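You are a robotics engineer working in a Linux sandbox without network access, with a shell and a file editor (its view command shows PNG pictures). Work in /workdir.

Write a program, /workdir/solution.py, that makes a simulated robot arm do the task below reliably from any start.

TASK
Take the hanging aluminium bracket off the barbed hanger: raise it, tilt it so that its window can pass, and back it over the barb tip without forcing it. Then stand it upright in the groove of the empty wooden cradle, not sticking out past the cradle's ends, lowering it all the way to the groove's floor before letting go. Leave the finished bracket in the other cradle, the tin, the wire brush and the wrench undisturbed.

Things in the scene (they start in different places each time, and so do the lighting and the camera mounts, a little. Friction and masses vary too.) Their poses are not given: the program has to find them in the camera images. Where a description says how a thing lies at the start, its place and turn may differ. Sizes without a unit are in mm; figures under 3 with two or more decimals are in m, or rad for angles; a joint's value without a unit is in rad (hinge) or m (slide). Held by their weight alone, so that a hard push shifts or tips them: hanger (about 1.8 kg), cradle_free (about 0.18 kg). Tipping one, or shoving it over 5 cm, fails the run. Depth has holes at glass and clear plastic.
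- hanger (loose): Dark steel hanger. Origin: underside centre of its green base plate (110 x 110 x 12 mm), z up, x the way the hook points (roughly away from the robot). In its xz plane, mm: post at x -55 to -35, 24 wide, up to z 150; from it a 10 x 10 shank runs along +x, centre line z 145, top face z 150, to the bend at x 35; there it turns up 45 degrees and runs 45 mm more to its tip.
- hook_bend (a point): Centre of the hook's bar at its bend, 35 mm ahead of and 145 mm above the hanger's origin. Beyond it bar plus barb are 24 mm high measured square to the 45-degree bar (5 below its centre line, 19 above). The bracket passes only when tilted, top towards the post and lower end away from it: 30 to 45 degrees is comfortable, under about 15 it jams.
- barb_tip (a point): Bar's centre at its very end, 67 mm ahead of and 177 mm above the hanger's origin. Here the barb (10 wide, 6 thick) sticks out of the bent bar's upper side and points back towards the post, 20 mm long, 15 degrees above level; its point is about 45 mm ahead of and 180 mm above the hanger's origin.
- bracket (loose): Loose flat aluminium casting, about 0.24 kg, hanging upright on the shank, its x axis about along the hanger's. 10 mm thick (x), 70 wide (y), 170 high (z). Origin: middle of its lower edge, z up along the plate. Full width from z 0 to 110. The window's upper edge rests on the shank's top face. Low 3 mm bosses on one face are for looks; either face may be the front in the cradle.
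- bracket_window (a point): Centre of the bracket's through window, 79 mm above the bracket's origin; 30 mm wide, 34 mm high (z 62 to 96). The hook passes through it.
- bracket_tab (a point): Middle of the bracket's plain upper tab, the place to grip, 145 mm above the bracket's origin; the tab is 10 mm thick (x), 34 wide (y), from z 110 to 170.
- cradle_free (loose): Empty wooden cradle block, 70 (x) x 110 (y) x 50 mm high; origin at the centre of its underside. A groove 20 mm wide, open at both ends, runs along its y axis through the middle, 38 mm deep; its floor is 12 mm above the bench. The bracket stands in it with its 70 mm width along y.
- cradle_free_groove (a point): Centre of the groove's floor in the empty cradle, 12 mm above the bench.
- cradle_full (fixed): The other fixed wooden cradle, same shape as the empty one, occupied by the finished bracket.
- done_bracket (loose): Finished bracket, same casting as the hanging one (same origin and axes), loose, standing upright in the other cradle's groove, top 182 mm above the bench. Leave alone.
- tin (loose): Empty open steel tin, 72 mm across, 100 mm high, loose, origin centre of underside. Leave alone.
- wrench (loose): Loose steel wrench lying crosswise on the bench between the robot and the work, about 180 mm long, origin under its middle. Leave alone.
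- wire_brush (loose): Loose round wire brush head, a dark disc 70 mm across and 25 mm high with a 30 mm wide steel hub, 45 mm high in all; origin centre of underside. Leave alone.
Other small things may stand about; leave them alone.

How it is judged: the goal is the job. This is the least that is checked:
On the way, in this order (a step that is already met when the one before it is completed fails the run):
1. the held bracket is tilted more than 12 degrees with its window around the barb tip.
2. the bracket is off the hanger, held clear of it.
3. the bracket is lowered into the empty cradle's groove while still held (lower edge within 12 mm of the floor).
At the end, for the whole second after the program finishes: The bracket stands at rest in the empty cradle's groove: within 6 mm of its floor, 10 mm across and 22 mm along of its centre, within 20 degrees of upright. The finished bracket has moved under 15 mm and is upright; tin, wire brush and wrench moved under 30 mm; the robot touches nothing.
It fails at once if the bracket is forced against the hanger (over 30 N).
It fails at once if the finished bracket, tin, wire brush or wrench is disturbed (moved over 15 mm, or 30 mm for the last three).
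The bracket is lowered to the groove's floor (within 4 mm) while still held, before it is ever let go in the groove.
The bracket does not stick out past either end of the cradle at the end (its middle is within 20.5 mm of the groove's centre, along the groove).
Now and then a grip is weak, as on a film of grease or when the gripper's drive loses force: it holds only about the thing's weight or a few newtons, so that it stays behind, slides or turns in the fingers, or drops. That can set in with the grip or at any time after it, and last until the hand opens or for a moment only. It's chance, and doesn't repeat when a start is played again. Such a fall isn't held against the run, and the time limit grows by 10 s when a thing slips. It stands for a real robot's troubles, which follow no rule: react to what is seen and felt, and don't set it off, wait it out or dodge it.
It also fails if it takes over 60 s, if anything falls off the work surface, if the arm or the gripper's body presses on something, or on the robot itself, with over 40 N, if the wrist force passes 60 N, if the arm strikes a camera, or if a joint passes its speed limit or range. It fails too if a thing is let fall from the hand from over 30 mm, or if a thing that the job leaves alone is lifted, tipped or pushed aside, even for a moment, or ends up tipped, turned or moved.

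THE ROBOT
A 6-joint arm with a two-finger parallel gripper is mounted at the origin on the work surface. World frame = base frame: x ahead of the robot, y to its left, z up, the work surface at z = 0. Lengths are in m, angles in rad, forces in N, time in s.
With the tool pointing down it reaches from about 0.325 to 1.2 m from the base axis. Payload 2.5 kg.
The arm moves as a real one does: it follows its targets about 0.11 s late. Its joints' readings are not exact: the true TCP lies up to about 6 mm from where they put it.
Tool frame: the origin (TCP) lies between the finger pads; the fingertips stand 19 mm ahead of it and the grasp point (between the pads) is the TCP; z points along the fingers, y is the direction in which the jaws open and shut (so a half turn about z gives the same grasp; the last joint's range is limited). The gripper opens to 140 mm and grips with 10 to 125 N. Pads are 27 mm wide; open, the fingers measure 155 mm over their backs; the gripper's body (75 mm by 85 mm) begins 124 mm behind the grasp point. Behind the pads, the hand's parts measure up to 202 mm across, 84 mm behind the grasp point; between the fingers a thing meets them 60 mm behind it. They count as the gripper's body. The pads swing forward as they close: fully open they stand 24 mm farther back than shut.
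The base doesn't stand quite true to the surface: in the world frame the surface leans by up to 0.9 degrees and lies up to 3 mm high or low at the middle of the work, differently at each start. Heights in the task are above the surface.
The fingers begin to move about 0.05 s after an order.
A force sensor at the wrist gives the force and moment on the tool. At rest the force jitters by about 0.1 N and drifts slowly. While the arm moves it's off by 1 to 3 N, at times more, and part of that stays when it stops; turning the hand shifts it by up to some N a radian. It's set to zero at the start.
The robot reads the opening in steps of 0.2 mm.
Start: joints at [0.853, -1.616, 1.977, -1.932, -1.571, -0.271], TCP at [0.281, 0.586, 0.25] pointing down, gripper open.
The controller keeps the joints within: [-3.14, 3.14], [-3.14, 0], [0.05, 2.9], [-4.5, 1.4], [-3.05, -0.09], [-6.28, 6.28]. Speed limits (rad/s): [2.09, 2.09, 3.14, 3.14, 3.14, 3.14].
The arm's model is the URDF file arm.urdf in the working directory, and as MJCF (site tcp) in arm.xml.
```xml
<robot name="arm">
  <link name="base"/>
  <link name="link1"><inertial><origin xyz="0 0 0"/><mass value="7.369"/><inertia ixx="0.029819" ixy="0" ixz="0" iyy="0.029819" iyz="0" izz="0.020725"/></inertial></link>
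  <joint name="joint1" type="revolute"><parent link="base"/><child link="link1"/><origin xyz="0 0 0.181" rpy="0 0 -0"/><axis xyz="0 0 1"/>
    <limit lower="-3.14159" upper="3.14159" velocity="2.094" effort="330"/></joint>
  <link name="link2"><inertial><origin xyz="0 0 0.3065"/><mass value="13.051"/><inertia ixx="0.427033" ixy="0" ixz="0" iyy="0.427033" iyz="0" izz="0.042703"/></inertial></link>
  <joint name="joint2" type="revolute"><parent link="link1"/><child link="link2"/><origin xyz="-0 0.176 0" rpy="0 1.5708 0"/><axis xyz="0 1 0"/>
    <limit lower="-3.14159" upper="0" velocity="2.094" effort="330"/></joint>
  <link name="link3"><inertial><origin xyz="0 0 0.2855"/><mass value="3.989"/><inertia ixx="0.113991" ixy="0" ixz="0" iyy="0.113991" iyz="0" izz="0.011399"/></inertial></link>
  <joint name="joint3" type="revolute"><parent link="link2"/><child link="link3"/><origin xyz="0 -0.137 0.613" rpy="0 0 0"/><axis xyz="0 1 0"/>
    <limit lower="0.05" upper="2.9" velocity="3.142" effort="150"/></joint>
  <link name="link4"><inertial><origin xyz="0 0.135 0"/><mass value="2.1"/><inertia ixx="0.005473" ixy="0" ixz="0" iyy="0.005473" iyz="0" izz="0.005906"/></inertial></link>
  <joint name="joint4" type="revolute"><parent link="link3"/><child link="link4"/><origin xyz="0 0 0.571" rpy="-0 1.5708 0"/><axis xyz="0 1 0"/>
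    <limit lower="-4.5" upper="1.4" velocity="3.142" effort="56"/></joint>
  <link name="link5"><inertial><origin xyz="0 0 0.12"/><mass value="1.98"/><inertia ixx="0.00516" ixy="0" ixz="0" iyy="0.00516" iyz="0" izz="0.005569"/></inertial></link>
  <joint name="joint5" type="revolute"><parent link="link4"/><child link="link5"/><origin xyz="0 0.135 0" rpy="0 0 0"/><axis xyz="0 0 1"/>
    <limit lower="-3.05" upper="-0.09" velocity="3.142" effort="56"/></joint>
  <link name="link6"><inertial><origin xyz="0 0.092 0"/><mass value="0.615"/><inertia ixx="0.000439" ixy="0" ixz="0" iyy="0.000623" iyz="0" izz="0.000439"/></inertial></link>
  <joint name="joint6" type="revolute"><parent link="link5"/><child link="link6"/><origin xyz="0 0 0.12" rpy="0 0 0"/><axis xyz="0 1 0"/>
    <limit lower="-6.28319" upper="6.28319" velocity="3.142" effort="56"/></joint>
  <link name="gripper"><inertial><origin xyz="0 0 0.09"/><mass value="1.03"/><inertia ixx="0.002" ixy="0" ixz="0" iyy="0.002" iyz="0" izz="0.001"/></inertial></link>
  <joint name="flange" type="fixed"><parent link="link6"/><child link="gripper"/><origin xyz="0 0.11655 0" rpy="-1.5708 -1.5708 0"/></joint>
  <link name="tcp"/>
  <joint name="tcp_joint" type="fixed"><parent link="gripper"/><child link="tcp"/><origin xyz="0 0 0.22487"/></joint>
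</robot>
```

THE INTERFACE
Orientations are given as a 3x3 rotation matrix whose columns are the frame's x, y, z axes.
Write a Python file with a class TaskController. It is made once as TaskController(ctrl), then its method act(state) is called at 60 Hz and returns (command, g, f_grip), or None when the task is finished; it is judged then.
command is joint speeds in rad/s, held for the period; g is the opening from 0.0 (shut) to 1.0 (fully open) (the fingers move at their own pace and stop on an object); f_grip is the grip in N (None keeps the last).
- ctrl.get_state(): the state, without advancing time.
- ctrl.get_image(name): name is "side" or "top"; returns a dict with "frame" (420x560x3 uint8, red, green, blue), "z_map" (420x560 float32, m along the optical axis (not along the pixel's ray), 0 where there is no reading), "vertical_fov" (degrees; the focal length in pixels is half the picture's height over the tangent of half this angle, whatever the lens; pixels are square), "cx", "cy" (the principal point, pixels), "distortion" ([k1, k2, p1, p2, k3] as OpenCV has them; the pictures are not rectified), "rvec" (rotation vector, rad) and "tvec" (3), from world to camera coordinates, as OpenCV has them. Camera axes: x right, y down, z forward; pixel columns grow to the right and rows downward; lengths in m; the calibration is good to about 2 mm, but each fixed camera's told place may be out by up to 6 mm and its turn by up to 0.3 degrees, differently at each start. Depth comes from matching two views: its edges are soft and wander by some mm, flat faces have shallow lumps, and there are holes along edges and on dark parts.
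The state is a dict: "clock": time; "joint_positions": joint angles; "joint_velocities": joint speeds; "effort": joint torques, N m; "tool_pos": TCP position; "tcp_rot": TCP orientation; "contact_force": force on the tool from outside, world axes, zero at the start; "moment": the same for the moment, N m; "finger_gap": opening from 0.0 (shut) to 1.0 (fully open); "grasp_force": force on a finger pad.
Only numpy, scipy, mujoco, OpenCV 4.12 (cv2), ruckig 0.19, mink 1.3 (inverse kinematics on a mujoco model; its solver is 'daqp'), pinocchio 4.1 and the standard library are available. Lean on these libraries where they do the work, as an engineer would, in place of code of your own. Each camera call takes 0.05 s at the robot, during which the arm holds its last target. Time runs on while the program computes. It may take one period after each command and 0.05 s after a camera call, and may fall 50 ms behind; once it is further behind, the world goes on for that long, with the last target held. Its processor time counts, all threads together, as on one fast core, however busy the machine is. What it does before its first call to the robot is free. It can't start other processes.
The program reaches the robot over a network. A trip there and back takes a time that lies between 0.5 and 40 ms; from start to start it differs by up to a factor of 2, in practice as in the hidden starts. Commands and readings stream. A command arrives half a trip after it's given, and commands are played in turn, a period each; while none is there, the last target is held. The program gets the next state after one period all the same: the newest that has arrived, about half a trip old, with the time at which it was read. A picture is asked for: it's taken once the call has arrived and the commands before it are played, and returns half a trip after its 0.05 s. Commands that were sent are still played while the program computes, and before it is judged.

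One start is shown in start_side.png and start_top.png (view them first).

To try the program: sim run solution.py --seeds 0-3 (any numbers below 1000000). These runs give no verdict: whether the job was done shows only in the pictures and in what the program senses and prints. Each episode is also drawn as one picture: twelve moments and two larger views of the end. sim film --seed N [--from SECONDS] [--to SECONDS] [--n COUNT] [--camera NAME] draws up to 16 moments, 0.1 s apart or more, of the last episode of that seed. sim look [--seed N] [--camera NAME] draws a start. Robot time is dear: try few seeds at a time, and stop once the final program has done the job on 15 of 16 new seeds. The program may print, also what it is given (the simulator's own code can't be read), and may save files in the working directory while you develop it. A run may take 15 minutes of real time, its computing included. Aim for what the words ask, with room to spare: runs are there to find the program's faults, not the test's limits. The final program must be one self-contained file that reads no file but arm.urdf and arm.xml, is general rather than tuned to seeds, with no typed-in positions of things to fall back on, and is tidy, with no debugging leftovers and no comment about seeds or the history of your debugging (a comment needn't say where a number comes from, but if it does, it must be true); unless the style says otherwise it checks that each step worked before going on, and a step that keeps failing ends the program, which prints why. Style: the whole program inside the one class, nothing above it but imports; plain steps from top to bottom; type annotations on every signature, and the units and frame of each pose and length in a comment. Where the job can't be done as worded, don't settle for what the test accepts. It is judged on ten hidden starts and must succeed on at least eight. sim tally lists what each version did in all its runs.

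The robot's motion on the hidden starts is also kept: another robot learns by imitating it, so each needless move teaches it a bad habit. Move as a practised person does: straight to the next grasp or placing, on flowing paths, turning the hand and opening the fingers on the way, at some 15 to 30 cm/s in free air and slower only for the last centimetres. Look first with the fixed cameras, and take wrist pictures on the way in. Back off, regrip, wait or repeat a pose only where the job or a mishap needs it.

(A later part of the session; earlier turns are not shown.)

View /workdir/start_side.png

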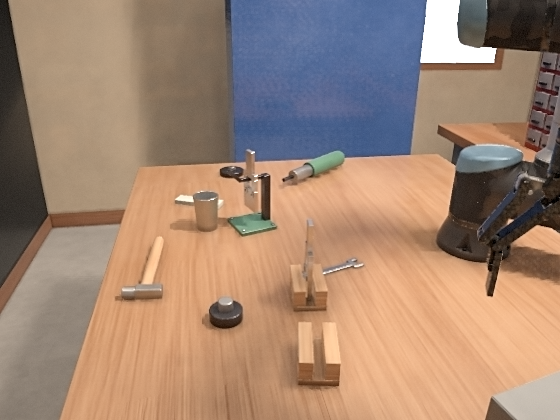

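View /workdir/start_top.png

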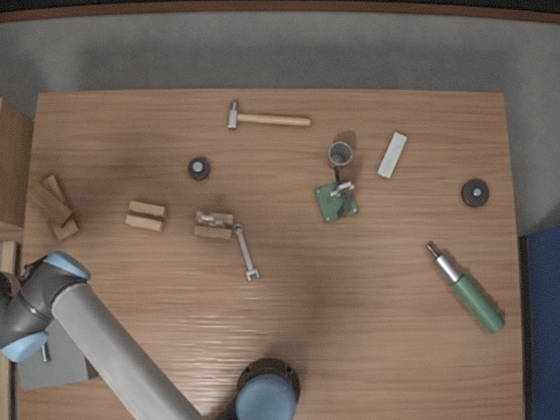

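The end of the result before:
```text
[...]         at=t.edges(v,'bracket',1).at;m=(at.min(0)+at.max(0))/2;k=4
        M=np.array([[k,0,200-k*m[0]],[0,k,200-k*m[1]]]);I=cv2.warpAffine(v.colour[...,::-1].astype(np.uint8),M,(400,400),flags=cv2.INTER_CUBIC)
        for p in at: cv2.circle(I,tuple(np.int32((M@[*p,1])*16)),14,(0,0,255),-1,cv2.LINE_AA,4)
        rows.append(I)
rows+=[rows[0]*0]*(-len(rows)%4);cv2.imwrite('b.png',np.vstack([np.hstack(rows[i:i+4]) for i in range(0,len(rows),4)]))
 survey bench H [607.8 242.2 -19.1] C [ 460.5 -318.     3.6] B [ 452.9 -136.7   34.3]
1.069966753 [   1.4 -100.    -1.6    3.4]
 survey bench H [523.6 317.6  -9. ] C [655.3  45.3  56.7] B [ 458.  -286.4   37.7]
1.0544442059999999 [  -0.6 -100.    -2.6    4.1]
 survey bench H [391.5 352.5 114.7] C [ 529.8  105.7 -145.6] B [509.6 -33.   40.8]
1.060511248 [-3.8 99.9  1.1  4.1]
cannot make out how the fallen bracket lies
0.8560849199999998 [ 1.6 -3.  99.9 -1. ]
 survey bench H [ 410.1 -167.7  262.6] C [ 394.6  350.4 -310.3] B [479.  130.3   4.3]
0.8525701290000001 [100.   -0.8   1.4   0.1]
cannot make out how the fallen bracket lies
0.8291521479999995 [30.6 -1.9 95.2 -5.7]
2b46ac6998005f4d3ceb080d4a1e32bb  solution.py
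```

```bash
cd /workdir && sim run solution.py --seeds 100-103
```

```text
seed 100: ran (17.49 s, 0.62 s of it while the program computed)
  peaks (forces smoothed over 0.04 s; joint_speed as a share of its limit): {'wrist_N': 5.16, 'joint_speed': 0.35}
  printed:
    16.1 s: the bracket stands in the cradle.
seed 101: ran (14.27 s, 0.64 s of it while the program computed)
  peaks (forces smoothed over 0.04 s; joint_speed as a share of its limit): {'wrist_N': 4.89, 'joint_speed': 0.38}
  printed:
    12.9 s: the bracket stands in the cradle.
seed 102: ran (15.39 s, 0.68 s of it while the program computed)
  peaks (forces smoothed over 0.04 s; joint_speed as a share of its limit): {'wrist_N': 5.89, 'joint_speed': 0.31}
  printed:
    14.0 s: the bracket stands in the cradle.
seed 103: ran (15.34 s, 0.68 s of it while the program computed)
  peaks (forces smoothed over 0.04 s; joint_speed as a share of its limit): {'wrist_N': 5.65, 'joint_speed': 0.61}
  printed:
    14.0 s: the bracket stands in the cradle.
seed 100 drawn, picture: /workdir/pics/film_96_100.png
seed 101 drawn, picture: /workdir/pics/film_96_101.png
seed 102 drawn, picture: /workdir/pics/film_96_102.png
seed 103 drawn, picture: /workdir/pics/film_96_103.png
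4 run
```

View /workdir/pics/film_96_100.png

```bash
cd /workdir && cat > ends.py <<'E'
import sys,cv2,glob,numpy as np,os
ims=[cv2.imread(max(glob.glob(f'pics/film_*_{s}.png'),key=os.path.getmtime))[675:] for s in sys.argv[1:]]
cv2.imwrite('a.png',np.vstack(ims))
E
python ends.py 101 102 103
```

View /workdir/a.png

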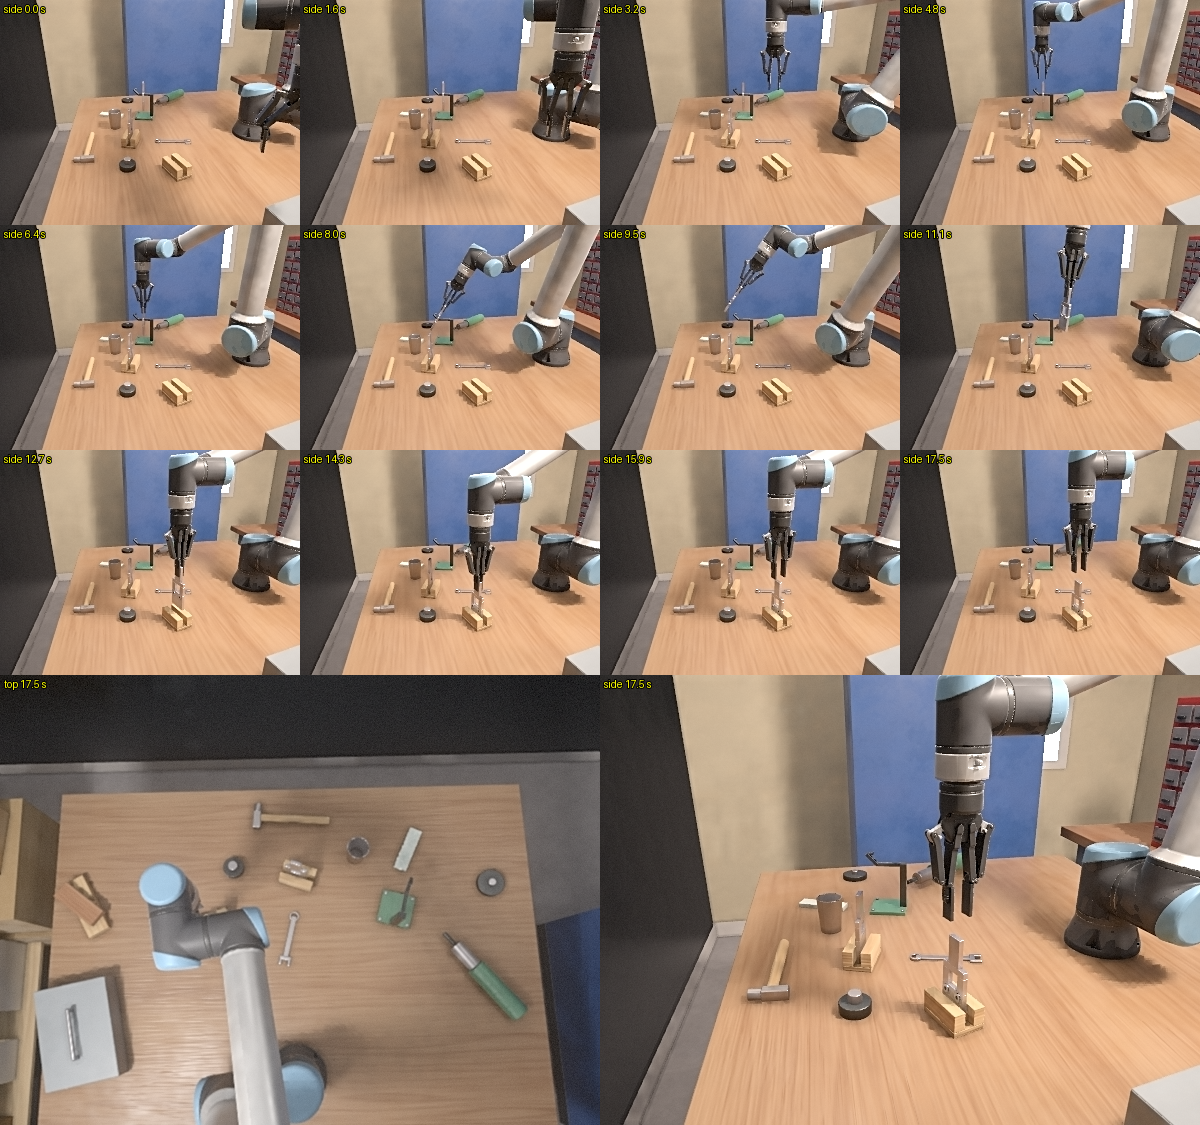

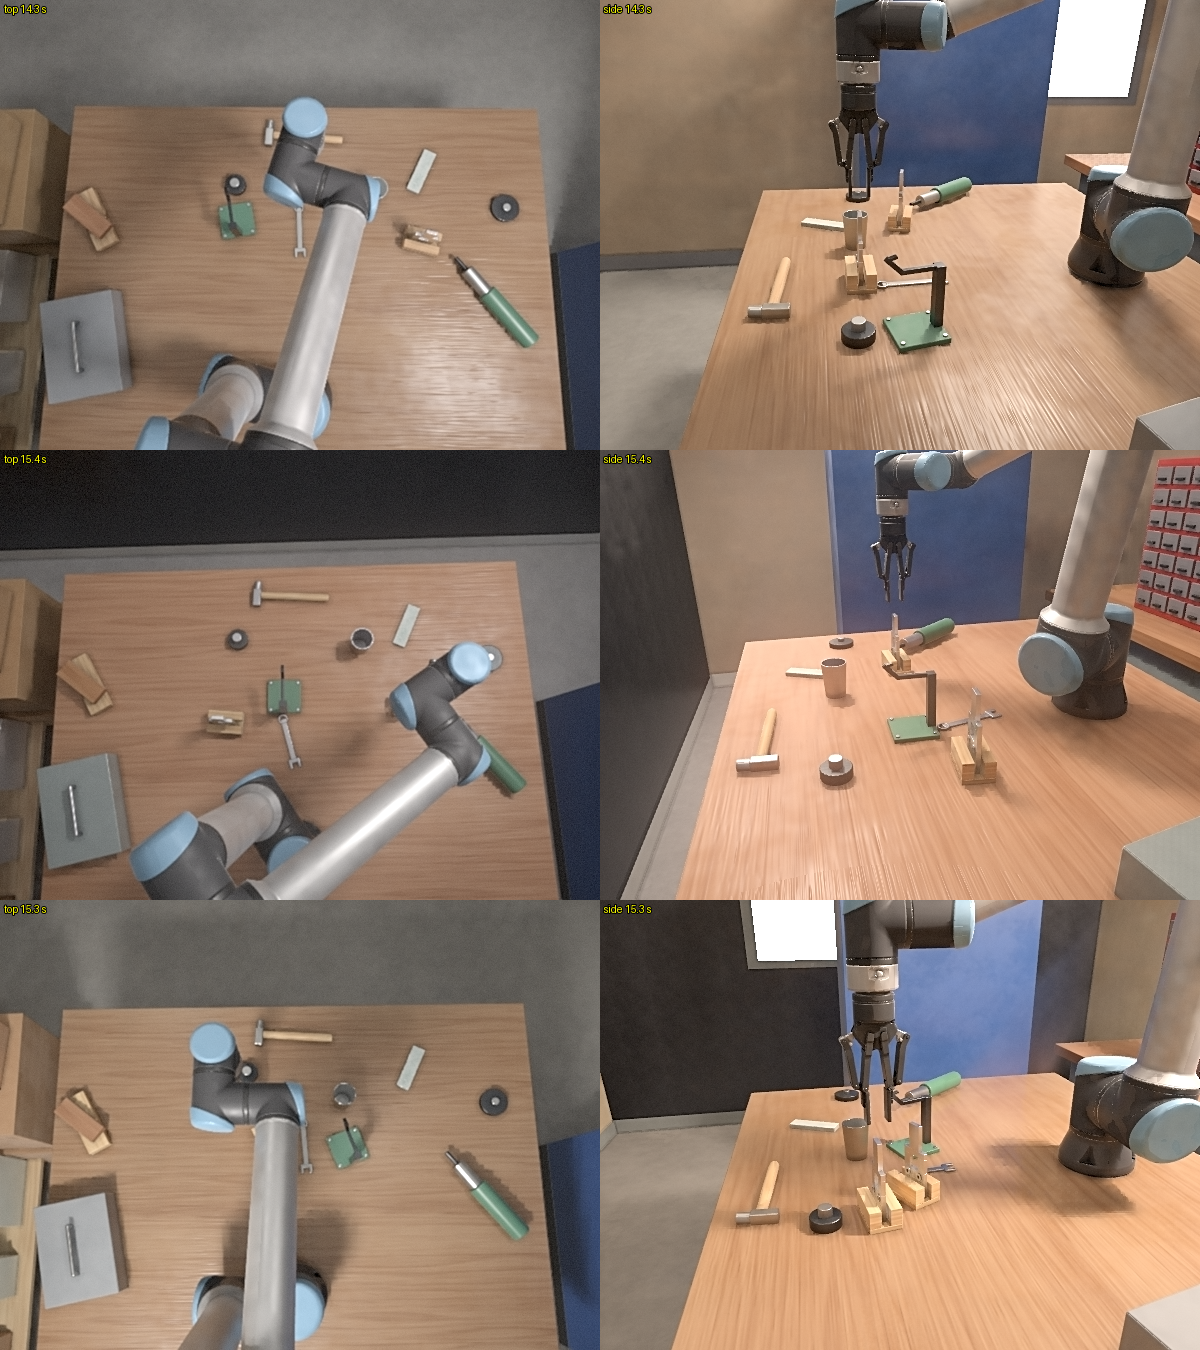

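```bash
cd /workdir && sim run solution.py --seeds 104-107 && python ends.py 104 105 106 107
```

View /workdir/a.png

```text
seed 104: ran (14.78 s, 0.63 s of it while the program computed)
  peaks (forces smoothed over 0.04 s; joint_speed as a share of its limit): {'wrist_N': 5.85, 'joint_speed': 0.33}
  printed:
    13.4 s: the bracket stands in the cradle.
seed 105: ran (16.67 s, 0.63 s of it while the program computed)
  peaks (forces smoothed over 0.04 s; joint_speed as a share of its limit): {'wrist_N': 4.69, 'joint_speed': 0.31}
  printed:
    15.3 s: the bracket stands in the cradle.
seed 106: ran (16.72 s, 0.62 s of it while the program computed)
  peaks (forces smoothed over 0.04 s; joint_speed as a share of its limit): {'wrist_N': 5.22, 'joint_speed': 0.39}
  printed:
    15.4 s: the bracket stands in the cradle.
seed 107: ran (15.09 s, 0.65 s of it while the program computed)
  peaks (forces smoothed over 0.04 s; joint_speed as a share of its limit): {'wrist_N': 5.3, 'joint_speed': 0.33}
  printed:
    13.7 s: the bracket stands in the cradle.
seed 104 drawn, picture: /workdir/pics/film_100_104.png
seed 105 drawn, picture: /workdir/pics/film_100_105.png
seed 106 drawn, picture: /workdir/pics/film_100_106.png
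seed 107 drawn, picture: /workdir/pics/film_100_107.png
4 run
```

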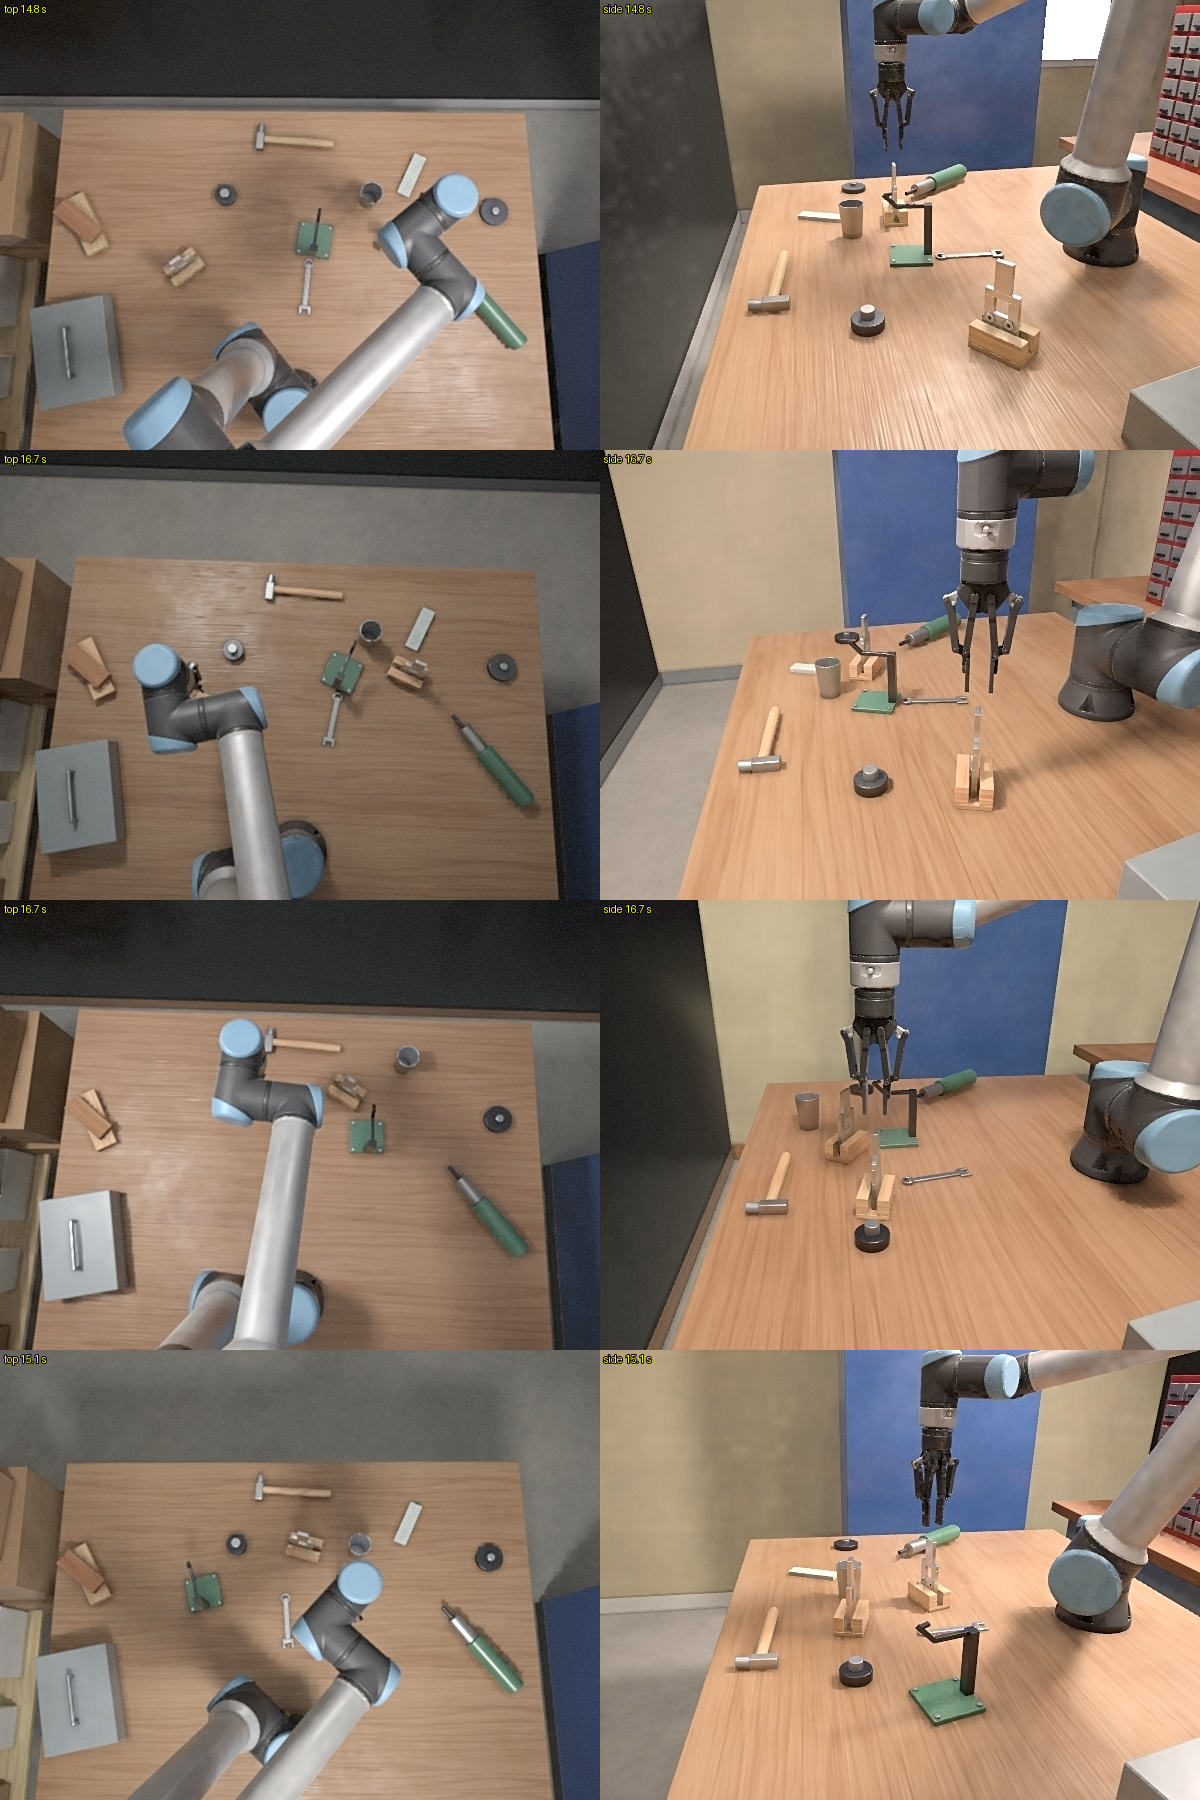

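```bash
cd /workdir && sim run solution.py --seeds 108-111 && python ends.py 108 109 110 111
```

View /workdir/a.png

```text
seed 108: ran (17.51 s, 0.67 s of it while the program computed)
  peaks (forces smoothed over 0.04 s; joint_speed as a share of its limit): {'wrist_N': 5.67, 'joint_speed': 0.35}
  printed:
    16.2 s: the bracket stands in the cradle.
seed 109: ran (17.25 s, 0.71 s of it while the program computed)
  peaks (forces smoothed over 0.04 s; joint_speed as a share of its limit): {'wrist_N': 4.89, 'joint_speed': 0.41}
  printed:
    15.9 s: the bracket stands in the cradle.
seed 110: ran (15.78 s, 0.64 s of it while the program computed)
  peaks (forces smoothed over 0.04 s; joint_speed as a share of its limit): {'wrist_N': 6.06, 'joint_speed': 0.49}
  printed:
    14.4 s: the bracket stands in the cradle.
seed 111: ran (17.47 s, 0.69 s of it while the program computed)
  peaks (forces smoothed over 0.04 s; joint_speed as a share of its limit): {'wrist_N': 5.96, 'joint_speed': 0.38}
  printed:
    16.1 s: the bracket stands in the cradle.
seed 108 drawn, picture: /workdir/pics/film_104_108.png
seed 109 drawn, picture: /workdir/pics/film_104_109.png
seed 110 drawn, picture: /workdir/pics/film_104_110.png
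seed 111 drawn, picture: /workdir/pics/film_104_111.png
4 run
```

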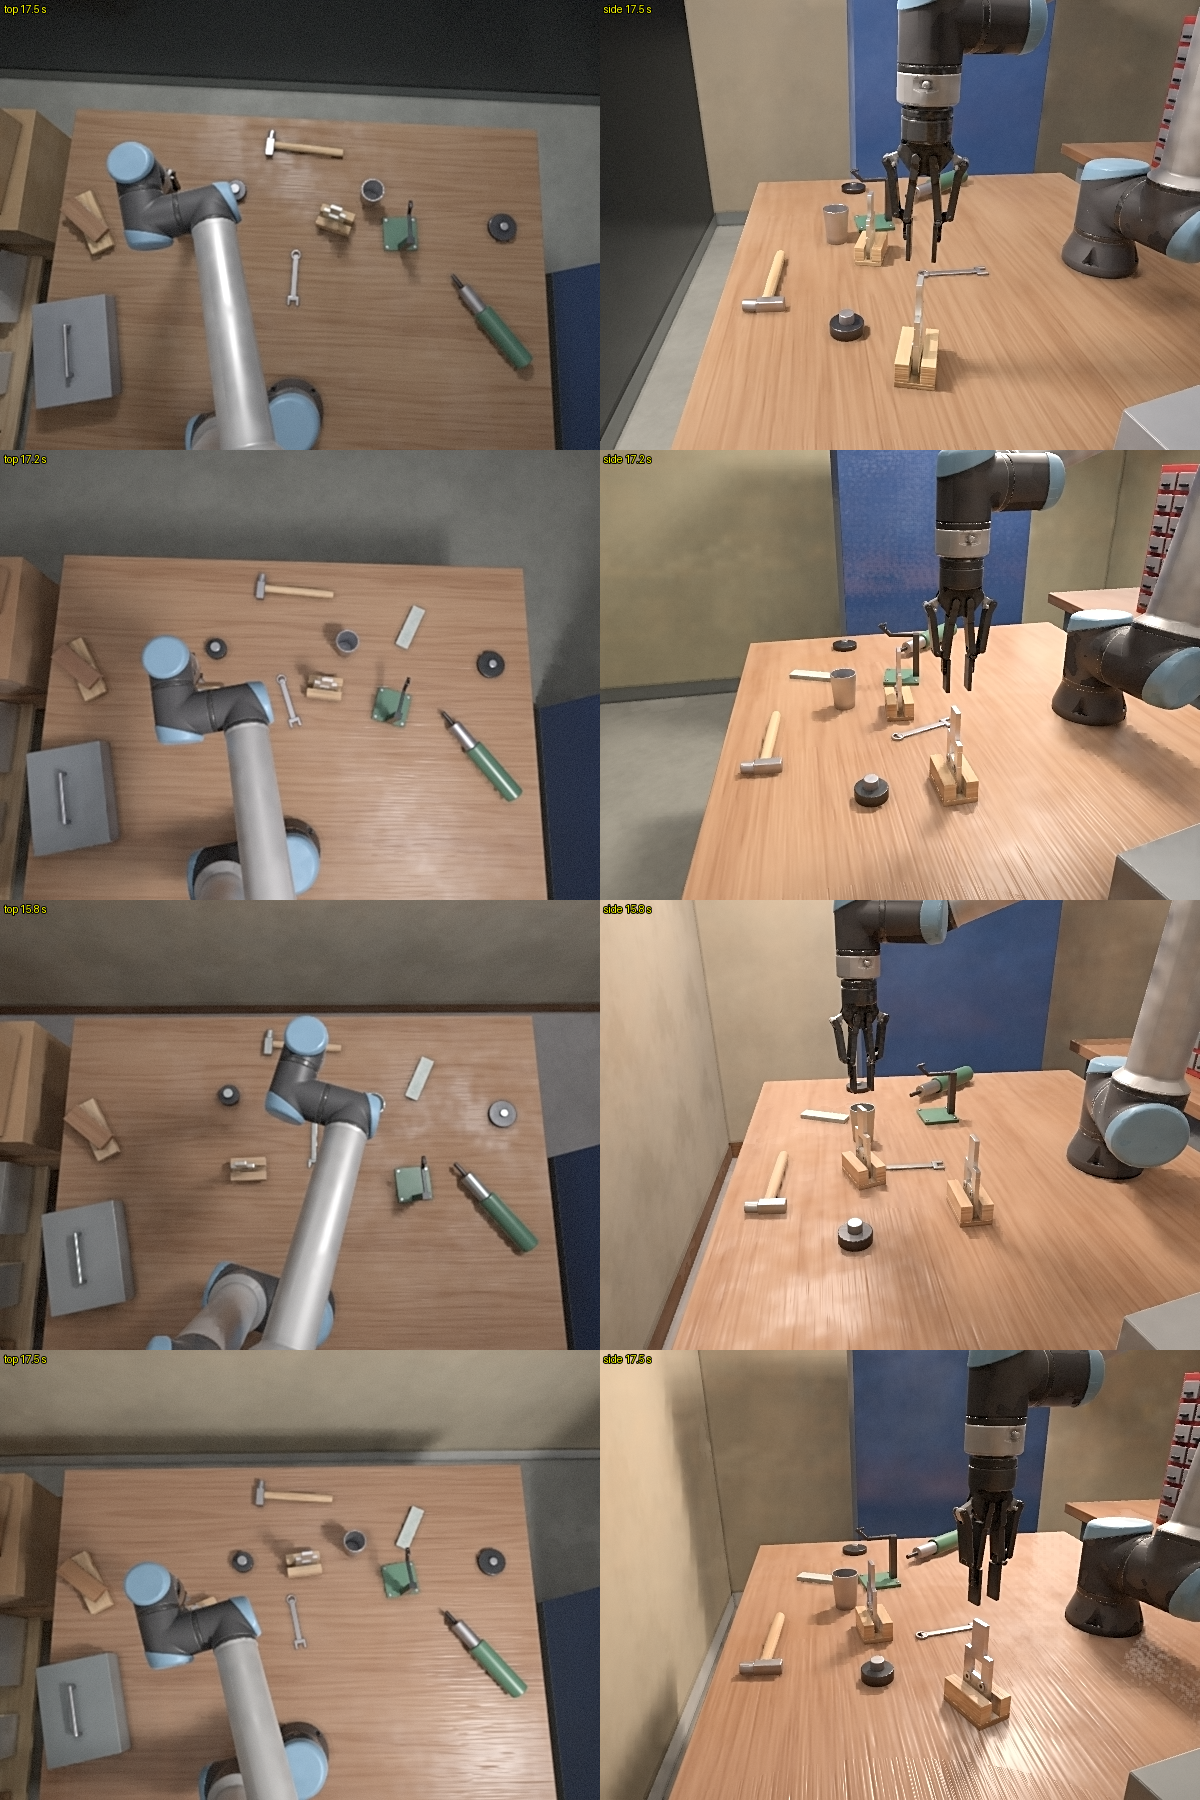

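```bash
cd /workdir && sim run solution.py --seeds 112-115 && python ends.py 112 113 114 115
```

View /workdir/a.png

```text
seed 112: ran (16.02 s, 0.66 s of it while the program computed)
  peaks (forces smoothed over 0.04 s; joint_speed as a share of its limit): {'wrist_N': 5.34, 'joint_speed': 0.3}
  printed:
    14.7 s: the bracket stands in the cradle.
seed 113: ran (15.13 s, 0.59 s of it while the program computed)
  peaks (forces smoothed over 0.04 s; joint_speed as a share of its limit): {'wrist_N': 4.43, 'joint_speed': 0.38}
  printed:
    13.8 s: the bracket stands in the cradle.
seed 114: ran (14.55 s, 0.57 s of it while the program computed)
  peaks (forces smoothed over 0.04 s; joint_speed as a share of its limit): {'wrist_N': 5.01, 'joint_speed': 0.42}
  printed:
    13.2 s: the bracket stands in the cradle.
seed 115: ran (13.97 s, 0.62 s of it while the program computed)
  peaks (forces smoothed over 0.04 s; joint_speed as a share of its limit): {'wrist_N': 4.41, 'joint_speed': 0.45}
  printed:
    12.6 s: the bracket stands in the cradle.
seed 112 drawn, picture: /workdir/pics/film_108_112.png
seed 113 drawn, picture: /workdir/pics/film_108_113.png
seed 114 drawn, picture: /workdir/pics/film_108_114.png
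seed 115 drawn, picture: /workdir/pics/film_108_115.png
4 run
```

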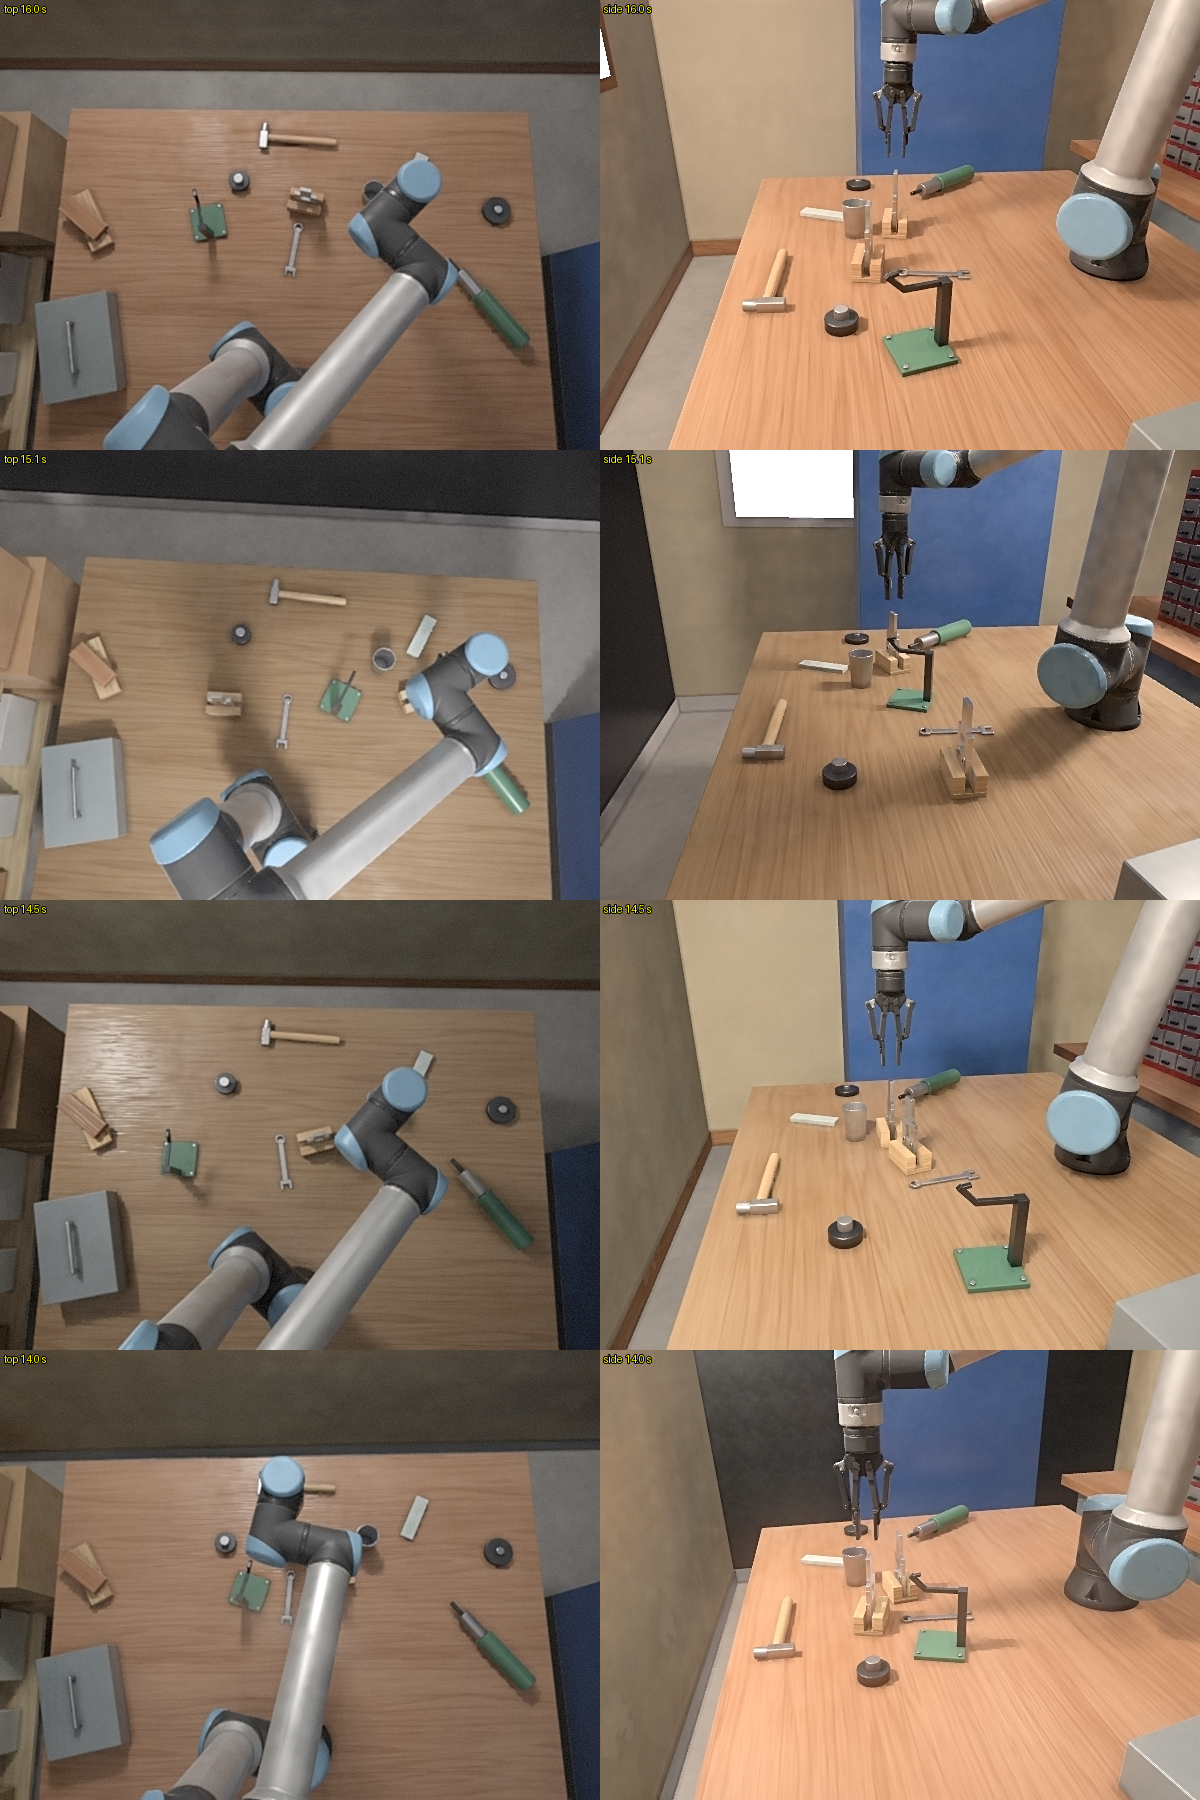

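```bash
cd /workdir && md5sum solution.py && sim tally | tail -60; grep -n -i -E "seed|debug|todo|pickle|open\(" solution.py
```

```text
2b46ac6998005f4d3ceb080d4a1e32bb  solution.py
versions 1-3: 23 runs
version 4, dev.py: 4 runs, on seeds 8-9,12-13; peak wrist force 6 N, highest fall 0 mm, largest shift of a thing to be left alone 0 mm
version 5, grab.py: 32 runs, on seeds 13-44; peak wrist force 0 N, highest fall 0 mm, largest shift of a thing to be left alone 0 mm
version 6, f_carry.py: 14 runs, on seeds 14,16,20-21,27-28,30,32-33; peak wrist force 39 N, highest fall 201 mm, largest shift of a thing to be left alone 17 mm
version 7, f_hook.py: 2 runs, on seeds 13,19; peak wrist force 10 N, highest fall 13 mm, largest shift of a thing to be left alone 0 mm
version 8, f_stay.py: 1 runs, on seeds 22; peak wrist force 10 N, highest fall 0 mm, largest shift of a thing to be left alone 0 mm
version 9, f_slide.py: 1 runs, on seeds 23; peak wrist force 25 N, highest fall 0 mm, largest shift of a thing to be left alone 0 mm
version 10, f_hookslide.py: 4 runs, on seeds 24,41-43; peak wrist force 9 N, highest fall 0 mm, largest shift of a thing to be left alone 0 mm
version 11, f_groove.py: 3 runs, on seeds 25-26; peak wrist force 25 N, highest fall 40 mm, largest shift of a thing to be left alone 2 mm
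version 12, dev.py: 4 runs, on seeds 34-37; peak wrist force 7 N, highest fall 0 mm, largest shift of a thing to be left alone 0 mm
version 13, f_edge.py: 2 runs, on seeds 37-38; peak wrist force 8 N, highest fall 3 mm, largest shift of a thing to be left alone 8 mm
version 14, f_turn.py: 2 runs, on seeds 39-40; peak wrist force 8 N, highest fall 22 mm, largest shift of a thing to be left alone 0 mm
version 15, solution.py as it stands: 16 runs, on seeds 100-115; peak wrist force 6 N, highest fall 0 mm, largest shift of a thing to be left alone 0 mm
```

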